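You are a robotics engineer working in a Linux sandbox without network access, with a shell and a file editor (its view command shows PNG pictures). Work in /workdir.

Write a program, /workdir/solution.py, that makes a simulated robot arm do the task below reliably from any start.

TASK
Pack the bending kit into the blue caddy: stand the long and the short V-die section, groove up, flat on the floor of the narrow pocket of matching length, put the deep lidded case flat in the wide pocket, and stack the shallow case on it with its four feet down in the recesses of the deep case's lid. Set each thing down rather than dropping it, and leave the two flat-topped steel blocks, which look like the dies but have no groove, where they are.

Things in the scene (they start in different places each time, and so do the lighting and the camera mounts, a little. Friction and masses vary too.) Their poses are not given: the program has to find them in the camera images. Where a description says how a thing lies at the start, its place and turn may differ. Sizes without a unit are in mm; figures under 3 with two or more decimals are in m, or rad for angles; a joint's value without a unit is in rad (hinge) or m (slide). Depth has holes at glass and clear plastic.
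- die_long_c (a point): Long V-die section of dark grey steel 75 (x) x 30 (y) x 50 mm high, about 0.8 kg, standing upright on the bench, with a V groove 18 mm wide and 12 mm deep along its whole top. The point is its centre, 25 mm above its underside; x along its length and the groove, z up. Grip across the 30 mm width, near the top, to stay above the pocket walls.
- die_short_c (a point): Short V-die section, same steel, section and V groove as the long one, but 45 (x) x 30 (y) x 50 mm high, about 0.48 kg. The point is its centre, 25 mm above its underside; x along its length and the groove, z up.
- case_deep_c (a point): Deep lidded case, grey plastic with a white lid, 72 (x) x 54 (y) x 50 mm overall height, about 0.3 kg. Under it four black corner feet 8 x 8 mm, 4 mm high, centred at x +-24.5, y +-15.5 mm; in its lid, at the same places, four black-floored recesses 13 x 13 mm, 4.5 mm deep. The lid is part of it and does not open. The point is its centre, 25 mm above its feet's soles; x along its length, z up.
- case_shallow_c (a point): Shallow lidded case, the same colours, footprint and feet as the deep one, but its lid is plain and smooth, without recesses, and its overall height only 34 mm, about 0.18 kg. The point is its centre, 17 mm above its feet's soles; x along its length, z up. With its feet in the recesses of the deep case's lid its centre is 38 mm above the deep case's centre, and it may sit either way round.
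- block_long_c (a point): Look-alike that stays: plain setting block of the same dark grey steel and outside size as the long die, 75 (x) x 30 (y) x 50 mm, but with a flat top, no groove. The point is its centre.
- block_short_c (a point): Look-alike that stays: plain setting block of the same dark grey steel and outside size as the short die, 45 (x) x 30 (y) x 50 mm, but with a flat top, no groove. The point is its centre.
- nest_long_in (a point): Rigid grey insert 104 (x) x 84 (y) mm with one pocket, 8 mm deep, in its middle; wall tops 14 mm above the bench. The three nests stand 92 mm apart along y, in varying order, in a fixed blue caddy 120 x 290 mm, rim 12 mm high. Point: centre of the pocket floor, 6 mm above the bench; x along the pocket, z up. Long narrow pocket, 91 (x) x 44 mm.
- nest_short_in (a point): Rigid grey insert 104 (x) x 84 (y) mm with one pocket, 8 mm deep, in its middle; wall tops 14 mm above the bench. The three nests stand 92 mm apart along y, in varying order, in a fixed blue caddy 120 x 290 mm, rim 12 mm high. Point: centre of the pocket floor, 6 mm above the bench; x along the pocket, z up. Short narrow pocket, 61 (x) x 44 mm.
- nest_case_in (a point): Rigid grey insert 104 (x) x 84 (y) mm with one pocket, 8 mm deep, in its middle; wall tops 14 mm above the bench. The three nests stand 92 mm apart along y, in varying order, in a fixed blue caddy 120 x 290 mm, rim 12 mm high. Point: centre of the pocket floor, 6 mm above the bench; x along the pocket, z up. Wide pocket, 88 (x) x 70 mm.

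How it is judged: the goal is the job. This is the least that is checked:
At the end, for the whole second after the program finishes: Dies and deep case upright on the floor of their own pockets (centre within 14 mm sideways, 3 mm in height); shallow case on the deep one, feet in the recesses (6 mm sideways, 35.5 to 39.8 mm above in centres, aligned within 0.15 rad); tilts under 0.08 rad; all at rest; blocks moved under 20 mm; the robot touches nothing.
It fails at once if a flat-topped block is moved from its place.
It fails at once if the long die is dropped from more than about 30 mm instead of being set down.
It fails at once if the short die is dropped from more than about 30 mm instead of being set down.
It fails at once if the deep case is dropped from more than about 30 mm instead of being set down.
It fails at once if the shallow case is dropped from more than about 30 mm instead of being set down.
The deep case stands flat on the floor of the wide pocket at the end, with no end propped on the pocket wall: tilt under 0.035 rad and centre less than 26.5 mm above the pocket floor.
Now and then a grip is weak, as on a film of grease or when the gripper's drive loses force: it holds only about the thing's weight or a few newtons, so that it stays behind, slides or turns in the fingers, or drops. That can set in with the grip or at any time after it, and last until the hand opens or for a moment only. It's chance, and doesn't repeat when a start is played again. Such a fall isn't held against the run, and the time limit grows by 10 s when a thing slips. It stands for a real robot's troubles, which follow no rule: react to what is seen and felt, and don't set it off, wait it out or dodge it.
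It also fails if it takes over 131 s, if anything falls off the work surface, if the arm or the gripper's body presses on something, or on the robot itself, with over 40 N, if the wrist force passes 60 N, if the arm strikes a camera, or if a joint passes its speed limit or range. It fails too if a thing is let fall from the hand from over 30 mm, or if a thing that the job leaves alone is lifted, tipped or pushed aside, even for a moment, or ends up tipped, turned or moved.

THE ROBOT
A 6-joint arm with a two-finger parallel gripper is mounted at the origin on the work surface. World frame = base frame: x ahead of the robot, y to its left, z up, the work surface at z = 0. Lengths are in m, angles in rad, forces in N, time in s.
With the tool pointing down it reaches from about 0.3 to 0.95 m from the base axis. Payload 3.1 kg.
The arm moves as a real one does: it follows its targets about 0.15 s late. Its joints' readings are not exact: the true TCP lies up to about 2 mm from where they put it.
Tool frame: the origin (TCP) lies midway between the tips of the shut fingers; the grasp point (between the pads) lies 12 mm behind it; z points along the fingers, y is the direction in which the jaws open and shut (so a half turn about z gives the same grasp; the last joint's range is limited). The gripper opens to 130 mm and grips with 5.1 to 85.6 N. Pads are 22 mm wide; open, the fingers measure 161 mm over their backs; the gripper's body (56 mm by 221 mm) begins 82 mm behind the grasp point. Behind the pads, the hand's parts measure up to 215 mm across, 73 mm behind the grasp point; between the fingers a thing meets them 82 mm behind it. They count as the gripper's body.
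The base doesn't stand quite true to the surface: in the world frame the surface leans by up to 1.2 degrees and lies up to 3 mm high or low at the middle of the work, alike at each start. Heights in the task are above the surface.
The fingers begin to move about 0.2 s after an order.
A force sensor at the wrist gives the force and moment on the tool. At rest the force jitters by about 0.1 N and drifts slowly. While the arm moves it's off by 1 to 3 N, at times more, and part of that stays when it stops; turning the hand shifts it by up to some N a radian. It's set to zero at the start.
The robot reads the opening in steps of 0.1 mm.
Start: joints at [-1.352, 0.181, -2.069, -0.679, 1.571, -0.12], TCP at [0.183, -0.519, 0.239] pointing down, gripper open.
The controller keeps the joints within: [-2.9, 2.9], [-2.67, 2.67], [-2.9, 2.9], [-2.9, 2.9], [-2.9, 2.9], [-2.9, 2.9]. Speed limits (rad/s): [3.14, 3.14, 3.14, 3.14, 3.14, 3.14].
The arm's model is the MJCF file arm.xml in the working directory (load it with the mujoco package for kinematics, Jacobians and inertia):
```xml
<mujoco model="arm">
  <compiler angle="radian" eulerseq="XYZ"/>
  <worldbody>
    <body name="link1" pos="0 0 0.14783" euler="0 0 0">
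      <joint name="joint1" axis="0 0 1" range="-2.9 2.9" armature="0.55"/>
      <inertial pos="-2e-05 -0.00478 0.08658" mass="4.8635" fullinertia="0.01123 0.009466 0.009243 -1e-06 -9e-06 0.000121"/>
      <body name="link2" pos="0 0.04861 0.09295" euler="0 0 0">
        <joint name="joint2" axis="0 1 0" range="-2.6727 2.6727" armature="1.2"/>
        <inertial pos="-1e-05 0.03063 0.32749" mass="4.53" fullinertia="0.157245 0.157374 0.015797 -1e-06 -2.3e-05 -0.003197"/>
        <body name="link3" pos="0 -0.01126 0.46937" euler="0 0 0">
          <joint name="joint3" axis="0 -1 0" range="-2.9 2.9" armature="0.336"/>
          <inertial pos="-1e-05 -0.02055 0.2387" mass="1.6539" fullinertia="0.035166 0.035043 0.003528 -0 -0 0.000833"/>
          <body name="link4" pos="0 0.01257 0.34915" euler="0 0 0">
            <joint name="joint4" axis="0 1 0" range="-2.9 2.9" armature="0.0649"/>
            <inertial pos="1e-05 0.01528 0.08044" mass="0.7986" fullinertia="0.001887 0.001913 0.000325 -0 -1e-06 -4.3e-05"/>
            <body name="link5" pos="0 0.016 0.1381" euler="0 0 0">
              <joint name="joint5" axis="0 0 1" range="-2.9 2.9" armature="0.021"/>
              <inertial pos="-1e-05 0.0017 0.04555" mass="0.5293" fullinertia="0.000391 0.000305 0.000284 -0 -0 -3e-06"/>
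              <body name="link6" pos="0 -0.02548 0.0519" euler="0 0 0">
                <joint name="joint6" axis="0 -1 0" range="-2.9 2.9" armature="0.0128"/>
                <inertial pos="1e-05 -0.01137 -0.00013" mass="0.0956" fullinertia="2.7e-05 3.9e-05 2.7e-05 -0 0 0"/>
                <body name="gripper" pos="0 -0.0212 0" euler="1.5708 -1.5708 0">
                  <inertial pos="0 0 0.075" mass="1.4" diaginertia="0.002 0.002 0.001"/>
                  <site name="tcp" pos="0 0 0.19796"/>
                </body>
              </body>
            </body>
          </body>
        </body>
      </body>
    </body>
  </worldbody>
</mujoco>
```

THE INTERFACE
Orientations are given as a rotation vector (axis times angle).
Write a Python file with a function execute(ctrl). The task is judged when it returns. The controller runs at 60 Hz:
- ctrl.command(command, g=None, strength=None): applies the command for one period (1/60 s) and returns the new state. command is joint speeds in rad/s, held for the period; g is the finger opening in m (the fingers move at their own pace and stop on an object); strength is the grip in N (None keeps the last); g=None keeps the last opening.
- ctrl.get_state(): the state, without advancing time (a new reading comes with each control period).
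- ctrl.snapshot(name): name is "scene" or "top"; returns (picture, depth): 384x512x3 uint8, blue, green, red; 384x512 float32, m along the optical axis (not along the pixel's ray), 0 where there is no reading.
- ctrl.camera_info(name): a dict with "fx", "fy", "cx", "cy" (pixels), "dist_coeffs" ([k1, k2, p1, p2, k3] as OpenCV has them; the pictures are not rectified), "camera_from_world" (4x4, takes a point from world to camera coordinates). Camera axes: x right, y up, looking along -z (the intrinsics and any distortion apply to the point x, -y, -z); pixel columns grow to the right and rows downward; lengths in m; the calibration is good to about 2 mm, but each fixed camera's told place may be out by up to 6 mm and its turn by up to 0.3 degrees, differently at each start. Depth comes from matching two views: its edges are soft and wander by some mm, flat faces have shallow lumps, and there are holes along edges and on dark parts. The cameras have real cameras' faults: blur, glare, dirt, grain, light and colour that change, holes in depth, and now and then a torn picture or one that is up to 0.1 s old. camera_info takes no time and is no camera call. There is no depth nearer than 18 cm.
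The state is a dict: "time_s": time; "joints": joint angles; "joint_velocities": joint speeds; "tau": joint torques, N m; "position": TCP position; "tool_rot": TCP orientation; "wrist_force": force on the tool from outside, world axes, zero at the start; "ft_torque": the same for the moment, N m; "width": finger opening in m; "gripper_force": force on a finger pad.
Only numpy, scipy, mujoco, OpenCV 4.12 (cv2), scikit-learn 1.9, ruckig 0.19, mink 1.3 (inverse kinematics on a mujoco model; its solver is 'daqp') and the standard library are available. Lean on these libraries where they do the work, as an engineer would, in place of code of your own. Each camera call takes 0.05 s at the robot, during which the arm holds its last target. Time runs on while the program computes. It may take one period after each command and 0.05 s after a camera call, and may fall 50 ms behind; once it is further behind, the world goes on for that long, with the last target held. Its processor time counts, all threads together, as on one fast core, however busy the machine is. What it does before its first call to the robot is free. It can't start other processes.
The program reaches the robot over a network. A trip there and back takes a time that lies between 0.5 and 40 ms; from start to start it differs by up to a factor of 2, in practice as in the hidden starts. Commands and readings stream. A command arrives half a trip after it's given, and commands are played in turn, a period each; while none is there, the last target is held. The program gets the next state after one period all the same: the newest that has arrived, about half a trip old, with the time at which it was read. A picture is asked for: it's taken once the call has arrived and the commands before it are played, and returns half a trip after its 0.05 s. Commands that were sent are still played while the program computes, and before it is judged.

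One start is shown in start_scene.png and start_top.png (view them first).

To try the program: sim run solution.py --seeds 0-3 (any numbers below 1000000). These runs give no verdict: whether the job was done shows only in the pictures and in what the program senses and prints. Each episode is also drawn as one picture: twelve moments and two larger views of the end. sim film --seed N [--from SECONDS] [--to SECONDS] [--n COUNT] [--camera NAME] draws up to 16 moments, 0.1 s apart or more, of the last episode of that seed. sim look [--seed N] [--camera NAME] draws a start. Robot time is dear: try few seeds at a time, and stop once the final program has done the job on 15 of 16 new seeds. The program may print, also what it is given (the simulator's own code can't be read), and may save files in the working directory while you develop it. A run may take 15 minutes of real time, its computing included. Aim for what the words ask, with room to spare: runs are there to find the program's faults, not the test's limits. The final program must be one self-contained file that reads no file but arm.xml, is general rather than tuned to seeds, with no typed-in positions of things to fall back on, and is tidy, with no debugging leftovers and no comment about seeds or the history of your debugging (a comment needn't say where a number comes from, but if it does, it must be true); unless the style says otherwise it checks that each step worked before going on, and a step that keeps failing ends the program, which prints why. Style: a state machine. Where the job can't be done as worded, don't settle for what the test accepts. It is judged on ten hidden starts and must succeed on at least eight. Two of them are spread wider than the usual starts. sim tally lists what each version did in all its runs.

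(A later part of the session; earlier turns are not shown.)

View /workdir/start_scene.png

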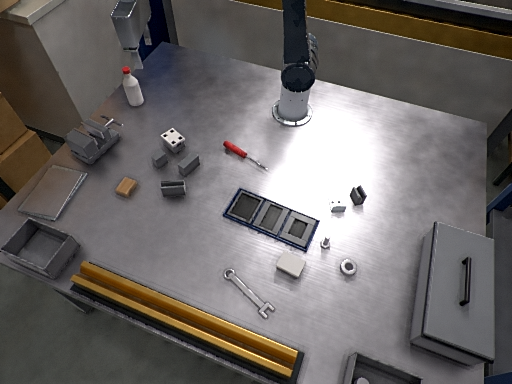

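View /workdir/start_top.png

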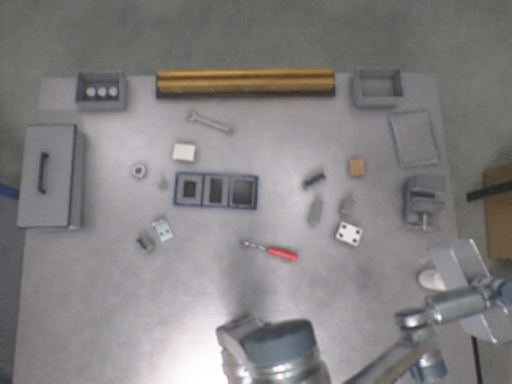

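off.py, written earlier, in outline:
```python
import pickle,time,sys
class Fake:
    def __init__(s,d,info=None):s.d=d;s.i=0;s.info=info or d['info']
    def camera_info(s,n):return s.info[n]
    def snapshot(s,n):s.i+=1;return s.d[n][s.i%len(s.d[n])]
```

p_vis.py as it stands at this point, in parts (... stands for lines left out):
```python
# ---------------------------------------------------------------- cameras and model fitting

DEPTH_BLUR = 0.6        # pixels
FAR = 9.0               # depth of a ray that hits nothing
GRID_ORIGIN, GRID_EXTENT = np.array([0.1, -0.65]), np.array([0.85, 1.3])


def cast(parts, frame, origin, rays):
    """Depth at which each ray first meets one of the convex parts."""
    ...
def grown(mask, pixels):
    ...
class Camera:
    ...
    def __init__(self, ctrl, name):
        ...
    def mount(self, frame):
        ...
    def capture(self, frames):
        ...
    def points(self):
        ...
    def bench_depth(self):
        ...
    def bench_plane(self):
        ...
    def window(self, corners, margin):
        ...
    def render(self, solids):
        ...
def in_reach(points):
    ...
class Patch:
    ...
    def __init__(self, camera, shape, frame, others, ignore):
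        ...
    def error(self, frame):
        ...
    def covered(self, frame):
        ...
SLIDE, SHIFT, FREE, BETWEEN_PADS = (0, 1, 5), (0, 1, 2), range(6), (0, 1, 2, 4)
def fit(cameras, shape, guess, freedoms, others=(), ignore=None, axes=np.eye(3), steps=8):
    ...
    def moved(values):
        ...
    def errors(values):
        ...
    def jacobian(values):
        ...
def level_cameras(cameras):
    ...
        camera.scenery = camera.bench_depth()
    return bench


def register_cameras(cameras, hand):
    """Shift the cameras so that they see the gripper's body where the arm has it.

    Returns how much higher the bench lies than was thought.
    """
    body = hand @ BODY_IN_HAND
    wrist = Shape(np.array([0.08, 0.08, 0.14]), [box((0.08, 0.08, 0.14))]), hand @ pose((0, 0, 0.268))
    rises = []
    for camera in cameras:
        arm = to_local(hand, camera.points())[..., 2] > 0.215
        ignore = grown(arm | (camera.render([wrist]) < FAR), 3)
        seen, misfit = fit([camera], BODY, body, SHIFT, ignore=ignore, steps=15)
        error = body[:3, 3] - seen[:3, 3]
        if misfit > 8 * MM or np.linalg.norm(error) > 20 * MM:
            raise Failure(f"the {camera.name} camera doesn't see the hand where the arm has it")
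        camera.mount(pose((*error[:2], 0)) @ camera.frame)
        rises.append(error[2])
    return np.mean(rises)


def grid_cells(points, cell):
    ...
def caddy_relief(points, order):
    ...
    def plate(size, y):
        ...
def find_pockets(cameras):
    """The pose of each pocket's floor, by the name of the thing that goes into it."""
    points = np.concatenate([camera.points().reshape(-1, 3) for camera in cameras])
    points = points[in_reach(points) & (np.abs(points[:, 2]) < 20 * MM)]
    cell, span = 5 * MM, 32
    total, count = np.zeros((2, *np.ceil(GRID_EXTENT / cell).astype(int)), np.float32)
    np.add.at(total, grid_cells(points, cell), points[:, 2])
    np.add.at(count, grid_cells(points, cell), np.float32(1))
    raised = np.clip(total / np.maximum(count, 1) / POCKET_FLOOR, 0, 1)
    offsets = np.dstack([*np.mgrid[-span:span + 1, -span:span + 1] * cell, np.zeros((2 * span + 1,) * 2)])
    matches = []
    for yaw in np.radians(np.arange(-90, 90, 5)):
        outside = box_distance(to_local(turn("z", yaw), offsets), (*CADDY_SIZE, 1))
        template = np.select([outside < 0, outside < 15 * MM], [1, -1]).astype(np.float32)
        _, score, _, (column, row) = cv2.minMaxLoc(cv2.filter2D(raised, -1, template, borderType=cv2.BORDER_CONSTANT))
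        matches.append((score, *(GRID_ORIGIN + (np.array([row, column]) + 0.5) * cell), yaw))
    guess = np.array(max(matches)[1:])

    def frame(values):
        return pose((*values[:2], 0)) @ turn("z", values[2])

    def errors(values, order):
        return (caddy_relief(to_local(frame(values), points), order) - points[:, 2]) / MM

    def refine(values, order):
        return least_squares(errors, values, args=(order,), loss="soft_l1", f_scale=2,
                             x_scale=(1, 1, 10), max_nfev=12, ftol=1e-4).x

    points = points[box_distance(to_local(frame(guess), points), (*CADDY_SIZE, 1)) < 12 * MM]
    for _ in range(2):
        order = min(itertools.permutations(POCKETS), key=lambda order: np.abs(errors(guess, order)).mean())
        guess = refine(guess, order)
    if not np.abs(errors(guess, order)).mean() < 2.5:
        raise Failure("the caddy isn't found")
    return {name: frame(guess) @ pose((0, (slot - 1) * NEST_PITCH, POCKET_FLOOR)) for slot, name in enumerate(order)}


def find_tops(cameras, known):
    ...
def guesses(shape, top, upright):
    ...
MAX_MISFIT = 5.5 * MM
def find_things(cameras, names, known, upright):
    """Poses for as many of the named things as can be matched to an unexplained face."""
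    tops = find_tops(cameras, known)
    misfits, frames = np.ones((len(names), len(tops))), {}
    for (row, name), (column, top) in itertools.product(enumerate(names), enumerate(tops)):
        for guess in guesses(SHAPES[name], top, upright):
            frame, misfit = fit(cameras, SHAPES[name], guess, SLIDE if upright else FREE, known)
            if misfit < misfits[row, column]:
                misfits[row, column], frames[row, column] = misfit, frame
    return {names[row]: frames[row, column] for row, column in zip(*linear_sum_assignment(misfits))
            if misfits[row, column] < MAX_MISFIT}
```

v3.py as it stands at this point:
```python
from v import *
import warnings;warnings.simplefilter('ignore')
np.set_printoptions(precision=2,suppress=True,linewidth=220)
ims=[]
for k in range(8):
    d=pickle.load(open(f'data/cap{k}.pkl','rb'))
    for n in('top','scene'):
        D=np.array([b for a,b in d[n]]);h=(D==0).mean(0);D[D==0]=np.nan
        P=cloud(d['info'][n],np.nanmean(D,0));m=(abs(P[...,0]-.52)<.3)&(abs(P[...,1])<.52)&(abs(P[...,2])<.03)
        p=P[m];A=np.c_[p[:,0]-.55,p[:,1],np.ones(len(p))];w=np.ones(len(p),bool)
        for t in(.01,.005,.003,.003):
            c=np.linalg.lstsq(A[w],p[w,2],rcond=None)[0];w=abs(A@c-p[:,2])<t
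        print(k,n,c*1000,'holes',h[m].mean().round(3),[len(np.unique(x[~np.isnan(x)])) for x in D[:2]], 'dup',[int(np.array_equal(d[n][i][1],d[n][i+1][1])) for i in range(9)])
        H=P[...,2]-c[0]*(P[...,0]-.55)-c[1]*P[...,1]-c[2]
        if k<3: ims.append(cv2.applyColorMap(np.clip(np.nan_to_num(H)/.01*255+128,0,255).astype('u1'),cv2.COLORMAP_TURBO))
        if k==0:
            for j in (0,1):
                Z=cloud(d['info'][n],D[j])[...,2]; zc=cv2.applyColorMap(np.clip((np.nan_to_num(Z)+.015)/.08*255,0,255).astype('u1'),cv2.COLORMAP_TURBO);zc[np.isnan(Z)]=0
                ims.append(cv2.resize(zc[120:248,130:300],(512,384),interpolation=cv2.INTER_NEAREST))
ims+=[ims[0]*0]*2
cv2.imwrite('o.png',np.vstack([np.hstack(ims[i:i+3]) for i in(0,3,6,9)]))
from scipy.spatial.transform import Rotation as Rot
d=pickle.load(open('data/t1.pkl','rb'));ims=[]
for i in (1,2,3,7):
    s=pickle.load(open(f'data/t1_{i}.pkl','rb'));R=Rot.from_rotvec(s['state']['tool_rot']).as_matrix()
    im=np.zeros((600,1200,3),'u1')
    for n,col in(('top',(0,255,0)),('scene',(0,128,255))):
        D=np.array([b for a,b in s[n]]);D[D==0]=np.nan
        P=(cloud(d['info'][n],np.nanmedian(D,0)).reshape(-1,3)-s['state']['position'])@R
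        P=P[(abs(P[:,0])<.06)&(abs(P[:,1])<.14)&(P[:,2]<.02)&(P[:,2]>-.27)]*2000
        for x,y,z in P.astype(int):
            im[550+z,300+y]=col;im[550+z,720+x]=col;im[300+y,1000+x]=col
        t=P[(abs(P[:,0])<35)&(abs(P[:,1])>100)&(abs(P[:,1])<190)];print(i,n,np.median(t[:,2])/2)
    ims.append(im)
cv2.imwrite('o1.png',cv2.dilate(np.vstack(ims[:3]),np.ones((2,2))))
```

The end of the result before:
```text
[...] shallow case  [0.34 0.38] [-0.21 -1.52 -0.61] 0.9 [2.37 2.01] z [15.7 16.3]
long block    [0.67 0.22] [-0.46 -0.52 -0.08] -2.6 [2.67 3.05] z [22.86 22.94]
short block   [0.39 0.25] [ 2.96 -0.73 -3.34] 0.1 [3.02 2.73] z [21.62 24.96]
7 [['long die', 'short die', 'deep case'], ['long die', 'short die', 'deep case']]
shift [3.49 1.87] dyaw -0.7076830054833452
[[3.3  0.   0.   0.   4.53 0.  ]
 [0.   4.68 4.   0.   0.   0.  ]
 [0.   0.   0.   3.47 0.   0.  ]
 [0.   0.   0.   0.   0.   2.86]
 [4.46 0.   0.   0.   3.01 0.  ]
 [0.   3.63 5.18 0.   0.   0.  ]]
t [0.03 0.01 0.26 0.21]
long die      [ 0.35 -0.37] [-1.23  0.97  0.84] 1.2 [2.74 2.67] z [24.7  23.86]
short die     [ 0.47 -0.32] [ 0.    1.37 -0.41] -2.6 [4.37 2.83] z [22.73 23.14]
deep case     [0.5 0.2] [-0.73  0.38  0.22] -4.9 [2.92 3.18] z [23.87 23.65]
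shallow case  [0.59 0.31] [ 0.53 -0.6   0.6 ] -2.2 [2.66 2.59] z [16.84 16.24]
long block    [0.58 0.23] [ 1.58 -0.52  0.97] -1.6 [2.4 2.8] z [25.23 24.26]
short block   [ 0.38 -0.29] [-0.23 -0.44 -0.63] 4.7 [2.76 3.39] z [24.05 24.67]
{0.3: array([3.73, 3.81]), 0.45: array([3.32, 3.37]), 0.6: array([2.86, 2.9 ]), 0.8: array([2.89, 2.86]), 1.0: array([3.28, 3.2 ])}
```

```bash
cd /workdir; sed -i 's/^DEPTH_BLUR = 0.6 /DEPTH_BLUR = 0.7 /' p_vis.py
python - <<'E'
s=open('p_vis.py').read()
s=s.replace("""            if misfits[row, column] < MAX_MISFIT}""","""            if misfits[row, column] < min(MAX_MISFIT, misfits[:, column].min() + 0.3 * MM)}""")
open('p_vis.py','w').write(s)
E
cat > p_arm.py <<'E'
# ---------------------------------------------------------------- the arm

FREE_SPEED, CARRY_SPEED, NEAR_SPEED, TOUCH_SPEED = 0.7, 0.28, 0.10, 0.010
LAG = 0.19              # s from a command to the reading that shows it
GRIP_FORCE, TOUCH_FORCE, BUMP_FORCE = 60.0, 3.0, 25.0


class Setback(Exception):
    """A step didn't work, but the job can go on from a new survey."""


def coordinates(hand):
    """(azimuth, radius, height, yaw, pitch, roll); moves are straight in these, so they arc round the base."""
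    x, y, z = hand[:3, 3]
    azimuth = np.arctan2(y, x)
    yaw, pitch, roll = Rotation.from_matrix(hand[:3, :3]).as_euler("ZYX")
    return np.array([azimuth, np.hypot(x, y), z, azimuth + wrap(yaw - azimuth), pitch, roll])


def hand_at(coords):
    azimuth, radius, z = coords[:3]
    return pose((radius * np.cos(azimuth), radius * np.sin(azimuth), z)) @ turn("ZYX", coords[3:])


def at_height(frame, z):
    return pose((*frame[:2, 3], z), frame[:3, :3])


class Arm:
    def __init__(self, ctrl):
        self.ctrl, self.state = ctrl, ctrl.get_state()
        self.model = mujoco.MjModel.from_xml_path("arm.xml")
        self.kinematics = mink.Configuration(self.model, self.state["joints"])
        self.task = mink.FrameTask("tcp", "site", position_cost=1.0, orientation_cost=1.0)
        self.bench = np.eye(4)
        self.coords = coordinates(self.hand())
        self.sent = np.array(self.state["joints"], float)
        self.trim = np.zeros(6)             # makes up for the joints settling beside their targets
        self.recent = deque([self.sent], maxlen=round(LAG / DT))
        self.opening = self.state["width"]
        self.held_width = None

    def set_bench(self, bench):
        self.coords = coordinates(np.linalg.inv(bench) @ self.bench @ hand_at(self.coords))
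        self.bench = bench

    def hand(self):
        """Where the joint readings put the hand."""
        tool = pose(self.state["position"], Rotation.from_rotvec(self.state["tool_rot"]).as_matrix())
        return np.linalg.inv(self.bench) @ tool @ HAND_FROM_TOOL

    def target(self):
        return hand_at(self.coords)

    def solve(self, kinematics, hand, iterations):
        self.task.set_target(mink.SE3.from_matrix(self.bench @ hand @ HAND_FROM_TOOL))
        for _ in range(iterations):
            kinematics.integrate_inplace(mink.solve_ik(kinematics, [self.task], DT, "daqp", damping=1e-5), DT)
        return kinematics.q

    def step(self, trimming=False):
        joints = self.solve(self.kinematics, self.target(), 2)
        self.recent.append(joints)
        if trimming:
            self.trim = np.clip(self.trim + 2.5 * DT * (self.recent[0] - self.state["joints"]), -0.015, 0.015)
        speeds = (np.clip(joints + self.trim, *(0.99 * self.model.jnt_range.T)) - self.sent) / DT
        speeds /= max(1.0, np.abs(speeds).max() / 2.6)
        self.sent = self.sent + speeds * DT
        self.state = self.ctrl.command(speeds, g=self.opening, strength=GRIP_FORCE)

    def wait(self, seconds, trimming=False):
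        for _ in range(round(seconds / DT)):
            self.step(trimming)

    def settle(self):
        self.wait(0.25)
        self.wait(0.35, trimming=True)

    def mean_force(self):
        readings = []
        for _ in range(6):
            self.step()
            readings.append(self.state["wrist_force"])
        return np.mean(readings, axis=0)

    def lost_hold(self):
        return self.held_width is not None and self.state["width"] < self.held_width - 5 * MM

    def move(self, hand, speed, guarded=True):
        """Go to a hand pose; stops with a Setback on a bump or when the held thing is lost."""
        goal = coordinates(hand)
        radius = max(self.coords[1], goal[1])
        scale = np.array([1 / radius, 1, 1, 4, 3, 3])
        plan, now = ruckig.InputParameter(6), ruckig.OutputParameter(6)
        plan.current_position, plan.target_position = self.coords, goal
        plan.max_velocity = np.minimum(speed * scale * (1, 1, 1, 1.5, 1, 1), (1.5, 1, 1, 1.8, 1, 1))
        plan.max_acceleration, plan.max_jerk = (1.0 if self.held_width else 1.6) * scale, 10 * scale
        plan.synchronization = ruckig.Synchronization.Phase
        generator, result, trouble = ruckig.Ruckig(6, DT), ruckig.Result.Working, None
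        start_force = np.array(self.state["wrist_force"])
        while result == ruckig.Result.Working:
            result = generator.update(plan, now)
            now.pass_to_input(plan)
            self.coords = np.array(now.new_position)
            self.step()
            bumped = np.linalg.norm(self.state["wrist_force"] - start_force) > BUMP_FORCE
            if guarded and bumped:
                self.coords = coordinates(self.hand())
                raise Setback("the hand met something on its way")
            if guarded and not trouble and self.lost_hold():
                trouble = Setback("it slipped out of the fingers")
                plan.control_interface = ruckig.ControlInterface.Velocity
        if trouble:
            raise trouble

    def rise_to(self, z, speed, guarded=True):
        self.move(at_height(self.target(), z), speed, guarded)

    def touch_down(self, lowest):
        """Sink slowly until the wrist feels support. Returns the TCP's height then, or None."""
        unloaded = self.mean_force()[2]
        while self.coords[2] > lowest - TOUCH_SPEED * LAG:
            self.coords[2] -= TOUCH_SPEED * DT
            self.step(trimming=True)
            if self.lost_hold():
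                raise Setback("it slipped out of the fingers")
            if self.state["wrist_force"][2] - unloaded > TOUCH_FORCE:
                self.coords[2] += 0.6 * TOUCH_SPEED * LAG
                self.wait(0.2)
                return self.hand()[2, 3]
        return None

    def move_fingers(self, opening, speed):
        start = self.state["width"]
        for self.opening in np.linspace(start, opening, int(abs(opening - start) / speed / DT) + 2):
            self.step()

    def grip(self, width):
        self.move_fingers(width - 6 * MM, 0.07)
        self.opening = 0.0
        self.wait(0.5)
        if abs(self.state["width"] - width) > 4 * MM:
            raise Setback(f"the fingers closed to {self.state['width'] / MM:.0f} mm, not {width / MM:.0f} mm")
        self.held_width = self.state["width"]

    def release(self, slack):
        self.held_width = None
        opening = min(self.state["width"] + 2 * slack, 0.13)
        self.move_fingers(opening, 0.06)
        for _ in range(round(1.5 / DT)):
            self.step()
            if self.state["width"] > opening - 1.5 * MM:
                return
        raise Failure("the fingers don't open")


E
cat > p_job.py <<'E'
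# ---------------------------------------------------------------- planning

TRAVEL_HEIGHT = 0.125       # of the empty hand's TCP, above the finished stack
HALF_TURN = turn("z", np.pi)


@dataclass
class Grasp:
    hand: np.ndarray
    width: float
    slack: float            # room between each open finger and the thing
    margin: float           # the smaller of that and the room between the hand and anything else
    score: float


def surface_points(shape, frame):
    axes = [np.linspace(-side / 2, side / 2, int(side / (4 * MM)) + 1) for side in shape.size]
    points = np.stack(np.meshgrid(*axes), axis=-1).reshape(-1, 3)
    return to_bench(frame, points[box_distance(points, shape.size) > -1 * MM])


def clutter_points(cameras, solids):
    """Everything that stands on the bench, apart from the given solids."""
    clouds = []
    for camera in cameras:
        points = camera.points()
        height = points[..., 2]
        clouds.append(points[in_reach(points) & (height > 6 * MM) & (height < 0.2)
                             & ~grown(camera.render(solids) < FAR, 2)])
    return np.concatenate(clouds)


def hand_clearance(hand, opening, obstacles):
    local = to_local(hand, obstacles)
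    boxes = finger_boxes(opening) + [(BODY.size + (0, 0, 18 * MM), BODY_IN_HAND[:3, 3])]
    return min(box_distance(local, size, centre).min(initial=1.0) for size, centre in boxes)


def wrist_turn(hand):
    coords = coordinates(hand)
    return abs(coords[3] - coords[0])


def plan_grasp(name, frame, obstacles):
    """The roomiest grasp from above, by preference across the width and at the middle."""
    size = SHAPES[name].size
    obstacles = obstacles[np.linalg.norm(obstacles[:, :2] - frame[:2, 3], axis=1) < 0.15]
    tip = (10 if name == "shallow case" else 22) * MM - size[2] / 2
    grasps = []
    for lengthwise, slack, shift, lift in itertools.product((0, 1), (11, 8, 6, 4), (0, -6, 6, -12, 12), (0, 7)):
        width, face = size[1 - lengthwise], size[lengthwise]
        if abs(shift) * MM > face / 2 - 8 * MM:
            continue
        hand = frame @ turn("z", lengthwise * np.pi / 2) @ pose((shift * MM, 0, tip + lift * MM))
        margin = min(slack * MM, hand_clearance(hand, width + 2 * slack * MM, obstacles))
        score = min(margin, 8 * MM) + (0.05 * slack - 3 * lengthwise - 0.15 * abs(shift) - 0.15 * lift) * MM
        grasps.append(Grasp(min(hand, hand @ HALF_TURN, key=wrist_turn), width, slack * MM, margin, score))
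    return max(grasps, key=lambda grasp: grasp.score)


ROUTE_CELL = 5 * MM


def highest_within(obstacles, reach):
    """Map of the height of the tallest obstacle within `reach` of each cell."""
    heights = np.zeros(np.ceil(GRID_EXTENT / ROUTE_CELL).astype(int), np.float32)
    np.maximum.at(heights, grid_cells(obstacles, ROUTE_CELL), obstacles[:, 2].astype(np.float32))
    across = 2 * int(np.ceil(reach / ROUTE_CELL)) + 1
    return cv2.dilate(heights, cv2.getStructuringElement(cv2.MORPH_ELLIPSE, (across, across)))


def plan_route(start, end, heights):
    """A way from one hand pose to another that passes over as little as it can.

    Returns the hand poses to go through and the height of the tallest thing under the way.
    """
    start, end = coordinates(start), coordinates(end)
    shares = np.linspace(0, 1, 30)[:, None]
    routes = []
    for share, radius in [(0.5, None), *itertools.product((0.1, 0.3, 0.5, 0.7, 0.9), np.arange(0.36, 0.76, 0.03))]:
        via = start + share * (end - start)
        via[1] = radius or via[1]
        path = np.r_[start + shares * (via - start), via + shares * (end - via)]
        xy = path[:, 1:2] * np.c_[np.cos(path[:, 0]), np.sin(path[:, 0])]
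        if not in_reach(xy).all():
            continue
        under = heights[grid_cells(xy, ROUTE_CELL)]
        cost = np.linalg.norm(np.diff(xy, axis=0), axis=1) @ (1 + under[1:] / (10 * MM)) + 8 * under.max()
        routes.append((cost + 0.15, [via, end], under.max()) if radius else (cost, [end], under.max()))
    _, stops, tallest = min(routes, key=lambda route: route[0])
    return [hand_at(stop) for stop in stops], tallest


def aligned(frame, reference):
    """The pose or its half-turned twin, whichever points more like the reference."""
    return frame if frame[:3, 0] @ reference[:3, 0] >= 0 else frame @ HALF_TURN


# ---------------------------------------------------------------- the job

MAX_ATTEMPTS = 5
SURVEY_FRAMES = 7
POCKET_TRIES = np.array([(0, 0), (5, 0), (-5, 0), (0, 5), (0, -5)]) * MM
RECESS_TRIES = np.array([(0, 0), (3, 0), (-3, 0), (0, 2.5), (0, -2.5), (6, 0), (-6, 0),
                         (3, 2.5), (-3, 2.5), (-3, -2.5), (3, -2.5)]) * MM


class Job:
    """The state machine: each state is a method that returns the next state, or None at the end."""

    def __init__(self, ctrl):
        self.arm = Arm(ctrl)
        self.cameras = [Camera(ctrl, "scene"), Camera(ctrl, "top")]
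        self.home = self.pockets = self.clutter = None
        self.things = {}            # name -> pose as last seen
        self.placed = {}            # name -> (pose it was set down in, direction of the jaws then)
        self.attempts = Counter()
        self.name = self.grasp = self.in_hand = self.obstacles = None

    def run(self):
        state = self.calibrate
        while state:
            try:
                state = state()
            except Setback as setback:
                self.report(f"{self.name or 'start'}: {setback}")
                state = self.recover

    def report(self, message):
        print(f"[{self.arm.state['time_s']:5.1f} s] {message}")

    def count_attempt(self, step):
        self.attempts[step] += 1
        if self.attempts[step] > MAX_ATTEMPTS:
            raise Failure(f"{step} failed {MAX_ATTEMPTS} times")

    def solids(self, but=None):
        return [(SHAPES[name], frame) for name, frame in self.things.items() if name != but]

    def capture(self, frames):
        for camera in self.cameras:
            camera.capture(frames)

    def seat(self, name):
        """The pose in which a thing belongs."""
        if name != "shallow case":
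            return self.pockets[name] @ pose((0, 0, SHAPES[name].size[2] / 2))
        deep, jaws = self.placed["deep case"]
        offset = (self.things["deep case"] - deep)[:3, 3] * (1, 1, 0)
        offset -= jaws * (offset @ jaws)        # across the jaws, the arm knows better than the cameras
        return pose(offset / 2 + (0, 0, STACK_RISE)) @ deep

    def is_seated(self, name):
        """Whether the cameras show the thing level and inside the place where it was set down."""
        seen = self.things[name]
        if name == "shallow case":
            if "deep case" not in self.placed:
                return False
            seat, room, headroom = self.seat(name), np.array([5, 5]) * MM, 2.2 * MM
        else:
            seat, room, headroom = self.seat(name), (POCKETS[name] - SHAPES[name].size[:2]) / 2 - 1 * MM, 3 * MM
        offset = to_local(seat, seen[:3, 3])
        return bool(np.all(np.abs(offset[:2]) < room) and -5 * MM < offset[2] < headroom and tilt_of(seen) < 0.15
                    and abs(wrap(yaw_of(seen) - yaw_of(seat), np.pi)) < 0.14)

    # ---- states

    def calibrate(self):
        arm = self.arm
        self.capture(3)
        arm.set_bench(level_cameras(self.cameras))
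        self.home = arm.target()
        return self.register

    def register(self):
        arm = self.arm
        self.count_attempt("registering the cameras on the hand")
        arm.move(pose((0.55, 0, TRAVEL_HEIGHT)), FREE_SPEED)
        arm.wait(0.5)
        self.capture(4)
        rise = register_cameras(self.cameras, arm.hand())
        if rise is None:
            return self.register
        arm.set_bench(arm.bench @ pose((0, 0, rise)))
        return self.first_survey

    def first_survey(self):
        self.arm.move(self.home, FREE_SPEED)
        self.arm.wait(0.2)
        self.capture(10)
        self.pockets = find_pockets(self.cameras)
        self.things = find_things(self.cameras, list(SHAPES), [], upright=True)
        missing = [name for name in KIT if name not in self.things] + ([] if self.pockets else ["caddy"])
        if missing:
            self.count_attempt(f"finding the {' and the '.join(missing)}")
            return self.first_survey
        for camera in self.cameras:
            hidden = grown(camera.render(self.solids()) < FAR, 2) | np.isnan(camera.depth)
            camera.scenery = np.where(hidden, camera.scenery, camera.depth)
        self.clutter = clutter_points(self.cameras, self.solids())
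        return self.choose

    def survey(self):
        """Look again at the kit, and take back what isn't where it was set down."""
        self.arm.move(self.home, FREE_SPEED)
        self.capture(SURVEY_FRAMES)
        for name in [name for name in KIT if name in self.things]:
            before = self.things[name]
            if name == "deep case" and "shallow case" in self.placed:
                continue
            seen, misfit = fit(self.cameras, SHAPES[name], before, FREE, self.solids(but=name))
            if misfit > MAX_MISFIT:
                del self.things[name]
            elif name in self.placed or np.linalg.norm((seen - before)[:3, 3]) > 4 * MM:
                self.things[name] = seen
        lost = [name for name in KIT if name not in self.things]
        if lost:
            self.things.update(find_things(self.cameras, lost, self.solids(), upright=False))
        for name in KIT:
            if name in self.placed and not (name in self.things and self.is_seated(name)):
                self.report(f"{name}: not seen in its place")
                del self.placed[name]
            if name not in self.things:
                self.count_attempt(f"finding the {name} again")
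                return self.survey
        self.clutter = clutter_points(self.cameras, self.solids())
        return self.choose

    def choose(self):
        """Take the first thing that has room for the fingers, else the one that has most."""
        waiting = [name for name in KIT if name not in self.placed
                   and (name != "shallow case" or "deep case" in self.placed)]
        if not waiting:
            self.report("the kit is packed")
            return None
        options = []
        for name in waiting:
            obstacles = np.concatenate([self.clutter, *(surface_points(*solid) for solid in self.solids(but=name))])
            obstacles = obstacles[in_reach(obstacles)]
            frame = self.things[name]
            if tilt_of(frame) < 0.09:
                frame = self.things[name] = pose(frame[:3, 3]) @ turn("z", yaw_of(frame))
            if tilt_of(frame) > 0.5:
                raise Failure(f"the {name} has toppled")
            options.append((name, plan_grasp(name, frame, obstacles), obstacles))
            if options[-1][1].score > 6 * MM:
                break
        self.name, self.grasp, self.obstacles = max(options, key=lambda option: option[1].score)
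        if self.grasp.margin < 1 * MM:
            raise Failure(f"there is no room for the fingers beside the {self.name}")
        self.count_attempt(f"packing the {self.name}")
        return self.pick

    def pick(self):
        arm, grasp = self.arm, self.grasp
        arm.opening = grasp.width + 2 * grasp.slack
        above = grasp.hand @ pose((0, 0, 42 * MM))
        arm.move(at_height(above, max(TRAVEL_HEIGHT, above[2, 3])), FREE_SPEED)
        arm.move(above, FREE_SPEED)
        arm.settle()
        arm.move(grasp.hand, NEAR_SPEED)
        arm.wait(0.15)
        arm.grip(grasp.width)
        self.in_hand = np.linalg.inv(grasp.hand) @ self.things.pop(self.name)
        return self.carry

    def carry(self):
        arm, shape, seat = self.arm, SHAPES[self.name], self.seat(self.name)
        hand = seat @ np.linalg.inv(self.in_hand)
        view = self.cameras[0].origin - seat[:3, 3]
        facing = min((turn("z", yaw_of(hand) + quarter * np.pi / 2) for quarter in range(4)),
                     key=lambda frame: -(frame[:3, 0] @ view))
        corners = shape.corners(self.in_hand)
        reach = max(np.hypot(*corners[:, :2].T).max(), self.grasp.width / 2 + FINGER_THICKNESS) + 10 * MM
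        stops, tallest = plan_route(arm.target(), pose(hand[:3, 3]) @ facing, highest_within(self.obstacles, reach))
        height = max(tallest + 22 * MM - corners[:, 2].min(), arm.coords[2] + 20 * MM)
        arm.rise_to(height, NEAR_SPEED)
        for stop in stops:
            arm.move(at_height(stop, height), CARRY_SPEED)
        return self.inspect

    def inspect(self):
        """See how the thing sits between the pads, in case it slid or turned on the way."""
        arm, camera = self.arm, self.cameras[0]
        arm.wait(0.3)
        camera.capture(5)
        hand = arm.hand()
        parts = [(Shape(np.array(size), [box(size)]), hand @ pose(centre)) for size, centre in finger_boxes(self.grasp.width)]
        hidden = grown(camera.render([(BODY, hand @ BODY_IN_HAND)]) < FAR, 3)
        fits = [fit([camera], SHAPES[self.name], hand @ slip @ self.in_hand, BETWEEN_PADS, self.solids() + parts,
                    hidden, hand[:3, :3]) for slip in (np.eye(4), pose((0, 0, -15 * MM)))]
        seen, misfit = min(fits, key=lambda result: result[1])
        seen = np.linalg.inv(hand) @ seen
        shift, turned = (seen - self.in_hand)[:3, 3], tilt_of(seen @ np.linalg.inv(self.in_hand))
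        print("   inspect", shift / MM, turned, [f[1] / MM for f in fits])  #DBG
        if arm.lost_hold():
            raise Setback("it slipped out of the fingers")
        if np.linalg.norm(shift) < 5 * MM and turned < 0.1:
            self.in_hand = pose((shift[0] / 2, 0, 0)) @ self.in_hand
        else:
            self.report(f"{self.name}: moved in the fingers")
            seen[1, 3] = 0
            self.in_hand = seen
        return self.stack if self.name == "shallow case" else self.put_in_pocket

    def hand_over_seat(self):
        seat, inverse = self.seat(self.name), np.linalg.inv(self.in_hand)
        return aligned(seat, self.arm.target() @ self.in_hand) @ inverse

    def probe(self, hand, offset, start, lowest):
        """Touch down at `offset` in the seat's plane, from and to the given heights above the seat."""
        arm = self.arm
        hand = pose(self.seat(self.name)[:3, :2] @ offset) @ hand
        if arm.coords[2] < hand[2, 3] + start:
            arm.rise_to(hand[2, 3] + start, NEAR_SPEED)
        arm.move(at_height(hand, arm.coords[2]), CARRY_SPEED)
        arm.rise_to(hand[2, 3] + start, NEAR_SPEED)
        arm.settle()
        height = arm.touch_down(hand[2, 3] + lowest)
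        print("   probe", offset / MM, height and (height - hand[2, 3]) / MM, (arm.hand() - hand)[:2, 3] / MM, arm.state["wrist_force"])  #DBG
        if height is None:
            raise Setback("no support was felt under it")
        return height - hand[2, 3]

    def put_in_pocket(self):
        hand = self.hand_over_seat()
        for offset in POCKET_TRIES:
            if self.probe(hand, offset, POCKET_DEPTH + 4 * MM, -8 * MM) < 0.6 * POCKET_DEPTH:
                return self.let_go
        raise Setback("it doesn't go down to the pocket's floor")

    def stack(self):
        """Feel the lid's height beside the recesses, then find where the feet sink below it."""
        hand = self.hand_over_seat()
        lid = self.probe(hand, (0, 7 * MM), FOOT_HEIGHT + 5 * MM, -8 * MM)
        for offset in RECESS_TRIES:
            if self.probe(hand, offset, lid + 2 * MM, lid - 9 * MM) < lid - 0.6 * FOOT_HEIGHT:
                return self.let_go
        raise Setback("its feet don't find the recesses")

    def let_go(self):
        arm = self.arm
        hand = arm.hand()
        frame = hand @ self.in_hand
        frame = pose((*frame[:2, 3], self.seat(self.name)[2, 3])) @ turn("z", yaw_of(frame))
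        self.things[self.name], self.placed[self.name] = frame, (frame, hand[:3, 1])
        arm.release(9 * MM)
        arm.rise_to(TRAVEL_HEIGHT, CARRY_SPEED)
        self.report(f"{self.name}: set down")
        return self.survey

    def recover(self):
        arm = self.arm
        if self.pockets is None:
            raise Failure("the arm was obstructed before the job began")
        if arm.held_width and not arm.lost_hold():
            arm.rise_to(arm.coords[2] + 3 * MM, NEAR_SPEED, guarded=False)
            try:
                arm.touch_down(5 * MM)
            except Setback:
                pass
        arm.release(6 * MM)
        arm.rise_to(max(TRAVEL_HEIGHT, arm.coords[2] + 30 * MM), CARRY_SPEED, guarded=False)
        return self.survey


def execute(ctrl):
    cv2.setNumThreads(1)
    try:
        Job(ctrl).run()
    except Failure as failure:
        print(f"Stopped: {failure}")
E
python - <<'E'
s=open('p_vis.py').read()
s=s.replace('''raise Failure(f"the {camera.name} camera doesn't see the hand where the arm has it")''','return None')
s=s.replace('''    Returns how much higher the bench lies than was thought.''','''    Returns how much higher the bench lies than was thought, or None if the body isn't recognised.''')
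s=s.replace('''        if misfit > 8 * MM or''','''        print("   register", camera.name, error / MM, misfit / MM)  #DBG
        if misfit > 8 * MM or''')
s=s.replace('''raise Failure("the caddy isn't found")''','return None')
s=s.replace("goes into it.","goes into it; None if not found.")
open('p_vis.py','w').write(s)
E
cat > p_dbg.py <<'E'

import pickle, os, time
np.set_printoptions(precision=2, suppress=True, linewidth=200)
class Proxy:
    def __init__(s,c): s.c=c; s.log=[]; s.job=None
    def __getattr__(s,n): return getattr(s.c,n)
    def command(s,*a,**k):
        st=s.c.command(*a,**k); s.log.append(np.r_[st['time_s'],st['position'],st['wrist_force'],st['ft_torque'],st['width'],st['gripper_force'],k['g'],s.job.arm.held_width or 0]); return st
_seated=Job.is_seated
def _is(self,name):
    r=_seated(self,name)
    if name==self.name or not r:
        try: print('   seated',name,r,to_local(self.seat(name),self.things[name][:3,3])/MM,round(tilt_of(self.things[name]),3),round(wrap(yaw_of(self.things[name])-yaw_of(self.seat(name)),np.pi),3))
        except KeyError: pass
    return r
Job.is_seated=_is
_pick=Job.pick
def _p(self):
    g=self.grasp; f=self.things[self.name]
    print('   pick',self.name,f[:3,3]/MM,'tilt %.2f w %.0f slack %.0f margin %.1f'%(tilt_of(f),g.width/MM,g.slack/MM,g.margin/MM),to_local(g.hand,f[:3,3])/MM)
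    return _pick(self)
Job.pick=_p
VIEWS=[]
_cap=Camera.capture
def _c(self,n):
    _cap(self,n); VIEWS.append((self.name,self.ctrl.job.arm.state['time_s'],self.frame,self.depth,self.grey.astype('u1'),self.ctrl.job.arm.hand(),dict(self.ctrl.job.things),self.ctrl.job.name,self.ctrl.job.in_hand))
Camera.capture=_c
def execute(ctrl):
    cv2.setNumThreads(1)
    p=Proxy(ctrl); job=p.job=Job(p)
    try: job.run()
    except Failure as f: print('Stopped:',f)
    finally:
        k=len([f for f in os.listdir('data') if f.startswith('run')]); print('log',k)
        pickle.dump(dict(log=np.array(p.log),views=VIEWS[-50:],info={n:ctrl.camera_info(n) for n in('scene','top')},scenery=[c.scenery for c in job.cameras],things=job.things,pockets=job.pockets),open(f'data/run{k}.pkl','wb'))
E
cat > mk.sh <<'E'
cat p_head.py p_vis.py p_arm.py p_job.py p_dbg.py > dbg.py
cat p_head.py p_vis.py p_arm.py p_job.py | grep -v '#DBG' > solution.py
E
sh mk.sh; python - <<'E'
from off import *
d=pickle.load(open('data/t1.pkl','rb'))
c=Fake(pickle.load(open('data/t1_0.pkl','rb')),d['info']);cams=[Camera(c,n) for n in('scene','top')]
for x in cams:x.capture(3)
b=level_cameras(cams)
for i in (1,2,3,6,7):
  c.d=pickle.load(open(f'data/t1_{i}.pkl','rb'));s=c.d['state']
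  for x in cams:x.capture(4)
  fr=[x.frame for x in cams]
  print(i,register_cameras(cams,np.linalg.inv(b)@pose(s['position'],Rotation.from_rotvec(s['tool_rot']).as_matrix())@HAND_FROM_TOOL))
  for x,f in zip(cams,fr):x.mount(f)
E
```

```text
   register scene [-0.19  1.79  0.77] 4.21445950295772
   register top [1.26 0.05 0.11] 5.0403120107947945
1 0.00043991340853910543
   register scene [0.06 2.13 0.25] 4.2762750146393556
   register top [ 1.12  0.39 -0.24] 5.004615974413537
2 5.778976440232175e-06
   register scene [-0.81  1.81  0.11] 4.87420561192566
   register top [-2.44  0.39 15.42] 5.838055637591863
3 0.0077643836441387976
   register scene [-1.87  1.8  -0.31] 4.840905821396835
   register top [2.34 0.76 0.6 ] 5.107137476411208
6 0.00014189190650830408
   register scene [0.82 0.54 0.9 ] 4.463069978330813
   register top [ 0.49 -1.9  -0.31] 5.424825009127771
7 0.00029162207438310217
```

```bash
cd /workdir; sim run dbg.py --seeds 0-1
```

```text
seed 0: stopped at 62.29 s: the program stopped with an error, or used up its computing time (62.29 s, 0.81 s of it while the program computed)
  peaks (forces smoothed over 0.04 s; joint_speed as a share of its limit): {'wrist_N': 8.74, 'joint_speed': 0.54}
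  printed:
    Traceback (most recent call last):
      File "/workdir/dbg.py", line 1001, in execute
        try: job.run()
             ~~~~~~~^^
      File "/workdir/dbg.py", line 722, in run
        state = state()
      File "/workdir/dbg.py", line 933, in stack
        lid = self.probe(hand, (0, 7 * MM), FOOT_HEIGHT + 5 * MM, -8 * MM)
      File "/workdir/dbg.py", line 918, in probe
        print("   probe", offset / MM, height and (height - hand[2, 3]) / MM, (arm.hand() - hand)[:2, 3] / MM, arm.state["wrist_force"])  #DBG
                          ~~~~~~~^~~~
    TypeError: unsupported operand type(s) for /: 'tuple' and 'float'
       register scene [ 5.39  3.89 -2.57] 4.4851324642297
       register top [-2.   -0.26  0.11] 5.381790647256443
       pick long die [ 556.43 -264.39   25.  ] tilt 0.00 w 30 slack 11 margin 11.0 [0. 0. 3.]
       inspect [ 2.62  3.35 -0.28] 0.0010628621000611375 [np.float64(4.556235173313874), np.float64(4.452700314006384)]
       probe [0. 0.] -0.33439859744582506 [ 0.71 -0.35] [-2.55 -0.18 -0.72]
    [ 17.9 s] long die: set down
       seated long die True [-0.31  1.85 -1.63] 0.016 -0.009
       pick short die [ 639.85 -172.74   25.  ] tilt 0.00 w 30 slack 11 margin 11.0 [0. 0. 3.]
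       inspect [-0.25  3.51  0.59] 0.07834984131450028 [np.float64(3.4469532863032675), np.float64(3.3530331554142743)]
       probe [0. 0.] -1.1138543354762795 [ 0.52 -0.3 ] [-1.95 -0.6  -0.91]
    [ 32.2 s] short die: set down
       seated short die True [-0.36  2.87 -0.42] 0.048 -0.003
       pick deep case [545.73 316.83  25.  ] tilt 0.00 w 54 slack 8 margin 8.0 [0. 0. 3.]
       inspect [ 2.29  2.57 -0.65] 0.025837288215420865 [np.float64(4.4256624683344326), np.float64(4.363382485746073)]
       probe [0. 0.] 0.5607527545219079 [ 0.6  -0.25] [-2.72 -0.01  3.33]
    [ 48.9 s] deep case: set down
       seated deep case True [-1.13  2.68 -0.3 ] 0.02 -0.011
       pick shallow case [ 486.81 -314.86   17.  ] tilt 0.00 w 54 slack 11 margin 11.0 [0. 0. 7.]
       inspect [4.32 1.74 1.91] 0.04894008628683827 [np.float64(4.16073737563808), np.float64(4.03343059619757)]
    [ 58.8 s] shallow case: moved in the fingers
    log 0
seed 1: stopped at 60.39 s: the program stopped with an error, or used up its computing time (60.39 s, 0.86 s of it while the program computed)
  peaks (forces smoothed over 0.04 s; joint_speed as a share of its limit): {'wrist_N': 8.41, 'joint_speed': 0.41}
  printed:
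    Traceback (most recent call last):
      File "/workdir/dbg.py", line 1001, in execute
        try: job.run()
             ~~~~~~~^^
      File "/workdir/dbg.py", line 722, in run
        state = state()
      File "/workdir/dbg.py", line 933, in stack
        lid = self.probe(hand, (0, 7 * MM), FOOT_HEIGHT + 5 * MM, -8 * MM)
      File "/workdir/dbg.py", line 918, in probe
        print("   probe", offset / MM, height and (height - hand[2, 3]) / MM, (arm.hand() - hand)[:2, 3] / MM, arm.state["wrist_force"])  #DBG
                          ~~~~~~~^~~~
    TypeError: unsupported operand type(s) for /: 'tuple' and 'float'
       register scene [2.95 0.18 4.7 ] 4.1873873109174236
       register top [ 2.52 -6.83  4.97] 4.857108297333539
       pick long die [ 441.88 -129.77   25.  ] tilt 0.00 w 30 slack 11 margin 11.0 [0. 0. 3.]
       inspect [2.64 1.13 0.11] 0.049994236903123365 [np.float64(3.698297283429178), np.float64(4.056721220112567)]
       probe [0. 0.] -0.3925673098761906 [ 0.55 -0.29] [-0.25  1.44 -2.74]
    [ 17.0 s] long die: set down
       seated long die True [-0.11  1.8  -0.12] 0.027 0.017
       pick short die [483.01 454.21  25.  ] tilt 0.00 w 30 slack 11 margin 11.0 [0. 0. 3.]
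       inspect [-1.71  1.64 -1.28] 0.06534147880805355 [np.float64(3.6347992382560745), np.float64(3.5312091988579613)]
       probe [0. 0.] 1.9950512807927132 [ 0.62 -0.04] [-0.78  1.91  1.2 ]
    [ 33.2 s] short die: set down
       seated short die True [-1.97  1.77 -0.78] 0.043 0.006
       pick deep case [536.72 318.96  25.  ] tilt 0.00 w 54 slack 11 margin 11.0 [0. 0. 3.]
       inspect [-1.8   0.95 -0.1 ] 0.09297026728140971 [np.float64(3.629631572580405), np.float64(3.60767182159535)]
       probe [0. 0.] 1.0454891494264609 [0.4  0.18] [-1.05  1.52  1.57]
    [ 48.1 s] deep case: set down
       seated deep case True [ 0.12  1.12 -1.31] 0.045 0.027
       pick shallow case [493.7  214.89  17.  ] tilt 0.00 w 54 slack 11 margin 11.0 [0. 0. 7.]
       inspect [-1.73  1.67  0.87] 0.049996134392160045 [np.float64(3.641622750969855), np.float64(3.6366404352120605)]
    log 1
seed 0 drawn, picture: /workdir/pics/film_12_0.png
seed 1 drawn, picture: /workdir/pics/film_12_1.png
2 run
```

```bash
cd /workdir; python - <<'E'
s=open('p_job.py').read()
s=s.replace('offset / MM, height and','np.array(offset) / MM, height and').replace("[f[1] / MM for f in fits]","np.array([f[1] / MM for f in fits])")
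s=s.replace("np.linalg.norm(shift) < 5 * MM and turned < 0.1:","np.hypot(shift[0], shift[2]) < 7 * MM and turned < 0.17:").replace("shift[0] / 2, 0, 0","shift[0] / 3, 0, 0")
open('p_job.py','w').write(s)
E
sh mk.sh; wc -l solution.py; sim run dbg.py --seeds 4-7
```

```text
967 solution.py
seed 4: ran (32.29 s, 0.59 s of it while the program computed)
  peaks (forces smoothed over 0.04 s; joint_speed as a share of its limit): {'wrist_N': 9.57, 'joint_speed': 0.54}
  printed:
       register scene [4.92 1.43 0.4 ] 4.154885614654645
       register top [ 2.52 -0.65  0.93] 5.36990316567252
       pick long die [ 429.37 -332.28   25.  ] tilt 0.00 w 30 slack 11 margin 11.0 [0. 0. 3.]
       inspect [ 4.06 -1.09 -0.45] 0.002047152317225828 [3.53 3.62]
       probe [0. 0.] 8.866358897716177 [ 2.8  49.06] [-0.59  1.43 -1.7 ]
       probe [5. 0.] 8.882346196509578 [ 3.59 49.02] [ 0.01  1.29 -3.44]
       probe [-5.  0.] 8.794510903179592 [ 2.91 48.44] [-0.92  1.63  2.24]
       probe [0. 5.] 8.82714377789339 [ 3.62 45.79] [ 0.42  1.66 -2.28]
       probe [ 0. -5.] 8.827401868161417 [ 3.35 52.46] [-1.63  1.71  1.64]
    [ 25.1 s] long die: it doesn't go down to the pocket's floor
    Stopped: the long die has toppled
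    log 2
seed 5: ran (68.59 s, 0.85 s of it while the program computed)
  peaks (forces smoothed over 0.04 s; joint_speed as a share of its limit): {'wrist_N': 8.65, 'joint_speed': 0.41}
  printed:
       register scene [0.17 2.21 0.2 ] 4.040677351902789
       register top [ 1.54 -0.4   0.27] 4.801699553248533
       pick long die [547.28 426.02  25.  ] tilt 0.00 w 30 slack 11 margin 11.0 [0. 0. 3.]
       inspect [-0.    2.06 -1.78] 0.011614983876688524 [3.84 3.86]
       probe [0. 0.] 0.31921903150103 [ 0.68 -0.04] [-1.54 -0.88 -0.57]
    [ 19.1 s] long die: set down
       seated long die True [ 0.93  0.97 -2.1 ] 0.058 -0.001
       pick short die [ 658.39 -280.73   25.  ] tilt 0.00 w 30 slack 11 margin 11.0 [0. 0. 3.]
       inspect [ 3.57  1.29 -1.47] 0.0035893714736506513 [3.42 3.5 ]
       probe [0. 0.] -0.17656293108998453 [ 0.69 -0.24] [-1.42 -0.54  1.23]
    [ 33.9 s] short die: set down
       seated short die True [ 0.73  0.55 -1.99] 0.011 0.031
       pick deep case [422.09 361.49  25.  ] tilt 0.00 w 54 slack 11 margin 11.0 [0. 0. 3.]
       inspect [0.24 0.79 0.9 ] 0.08302014631666192 [3.95 4.02]
       probe [0. 0.] -0.2979372697224439 [ 0.43 -0.1 ] [-1.91 -0.6   1.89]
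    [ 49.8 s] deep case: set down
       seated deep case True [-0.85 -0.52 -1.82] 0.017 0.008
       pick shallow case [ 330.97 -339.64   17.  ] tilt 0.00 w 54 slack 11 margin 11.0 [0. 0. 7.]
       inspect [2.04 1.18 0.65] 0.013675383703235348 [3.88 3.79]
       probe [0. 7.] 4.292454118147833 [ 0.49 -0.03] [-1.94 -0.17  3.48]
       probe [0. 0.] 0.3028710360640785 [0.4  0.22] [-0.3  -0.59  3.66]
    [ 65.1 s] shallow case: set down
       seated shallow case True [ 0.06  0.16 -1.84] 0.034 0.056
    [ 66.5 s] the kit is packed
    log 4
seed 6: ran (81.45 s, 0.95 s of it while the program computed)
  peaks (forces smoothed over 0.04 s; joint_speed as a share of its limit): {'wrist_N': 9.09, 'joint_speed': 0.41}
  printed:
       register scene [-2.42  0.92  0.02] 4.214628434693616
       register top [ 1.03 -0.45 -0.86] 4.95952246351579
       pick long die [ 372.13 -302.25   25.  ] tilt 0.00 w 30 slack 11 margin 11.0 [0. 0. 3.]
       inspect [-2.11  1.13 -1.41] 0.014236793381813495 [3.44 3.32]
       probe [0. 0.] 1.2302563723316784 [ 0.52 -0.2 ] [-2.    0.07 -2.52]
    [ 17.1 s] long die: set down
       seated long die True [ 0.05  0.66 -0.34] 0.027 0.007
       pick short die [549.67 361.54  25.  ] tilt 0.00 w 30 slack 11 margin 11.0 [0. 0. 3.]
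       inspect [2.15 0.66 1.4 ] 0.0015224622546182994 [4.31 4.61]
       probe [0. 0.] None [ 0.02 -0.56] [-1.04 -0.37  4.24]
    [ 32.5 s] short die: no support was felt under it
       pick short die [486.76  14.32  30.15] tilt 0.00 w 30 slack 11 margin 9.8 [0. 0. 3.]
       inspect [ 0.95 -0.11  1.26] 0.08766151738751761 [3.4  3.63]
       probe [0. 0.] 4.1478077535201106 [ 0.64 -0.14] [-1.94  0.05  1.31]
    [ 46.6 s] short die: set down
       seated short die True [ 0.34  0.3  -0.48] 0.025 0.007
       pick deep case [448.43 352.79  25.  ] tilt 0.00 w 54 slack 11 margin 11.0 [0. 0. 3.]
       inspect [-1.16 -0.64  1.14] 0.04223892505880182 [3.42 3.23]
       probe [0. 0.] -0.5854483960089224 [ 0.48 -0.  ] [-2.5  -0.12  2.46]
    [ 60.7 s] deep case: set down
       seated deep case True [ 0.76 -0.19 -0.97] 0.036 -0.034
       pick shallow case [338.58 385.26  17.  ] tilt 0.00 w 54 slack 11 margin 11.0 [0. 0. 7.]
       inspect [ 0.16 -0.6   2.12] 0.02284378685248425 [3.52 3.47]
       probe [0. 7.] 3.164157646453579 [0.49 0.18] [-2.94 -0.37  4.14]
       probe [0. 0.] -0.8089199167510552 [0.37 0.24] [-2.91 -0.43  6.05]
    [ 77.6 s] shallow case: set down
       seated shallow case True [-1.48  0.22 -0.41] 0.018 -0.017
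    [ 79.4 s] the kit is packed
    log 5
seed 7: ran (32.98 s, 0.57 s of it while the program computed)
  peaks (forces smoothed over 0.04 s; joint_speed as a share of its limit): {'wrist_N': 8.77, 'joint_speed': 0.84}
  printed:
       register scene [2.94 0.14 0.09] 4.160300319858532
       register top [ 5.17  0.04 -0.38] 4.560977362246867
       pick long die [ 352.4  -371.04   25.  ] tilt 0.00 w 30 slack 11 margin 11.0 [0. 0. 3.]
       inspect [4.22 1.31 0.16] 0.02617542990837072 [3.48 3.43]
       probe [0. 0.] 8.360870324616 [ -8.28 -21.87] [-1.29 -0.47 -1.88]
       probe [5. 0.] 8.369460820579745 [ -7.65 -22.6 ] [-0.27 -0.93 -2.88]
       probe [-5.  0.] 8.334749152275139 [ -7.86 -21.37] [-2.35 -0.3   1.09]
       probe [0. 5.] 8.363610403731778 [ -8.63 -25.24] [-1.55 -0.46 -0.73]
       probe [ 0. -5.] 8.349932268124228 [ -6.23 -18.49] [-1.82 -0.32 -0.48]
    [ 27.0 s] long die: it doesn't go down to the pocket's floor
    Stopped: the long die has toppled
    log 3
seed 4 drawn, picture: /workdir/pics/film_16_4.png
seed 5 drawn, picture: /workdir/pics/film_16_5.png
seed 6 drawn, picture: /workdir/pics/film_16_6.png
seed 7 drawn, picture: /workdir/pics/film_16_7.png
4 run
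```

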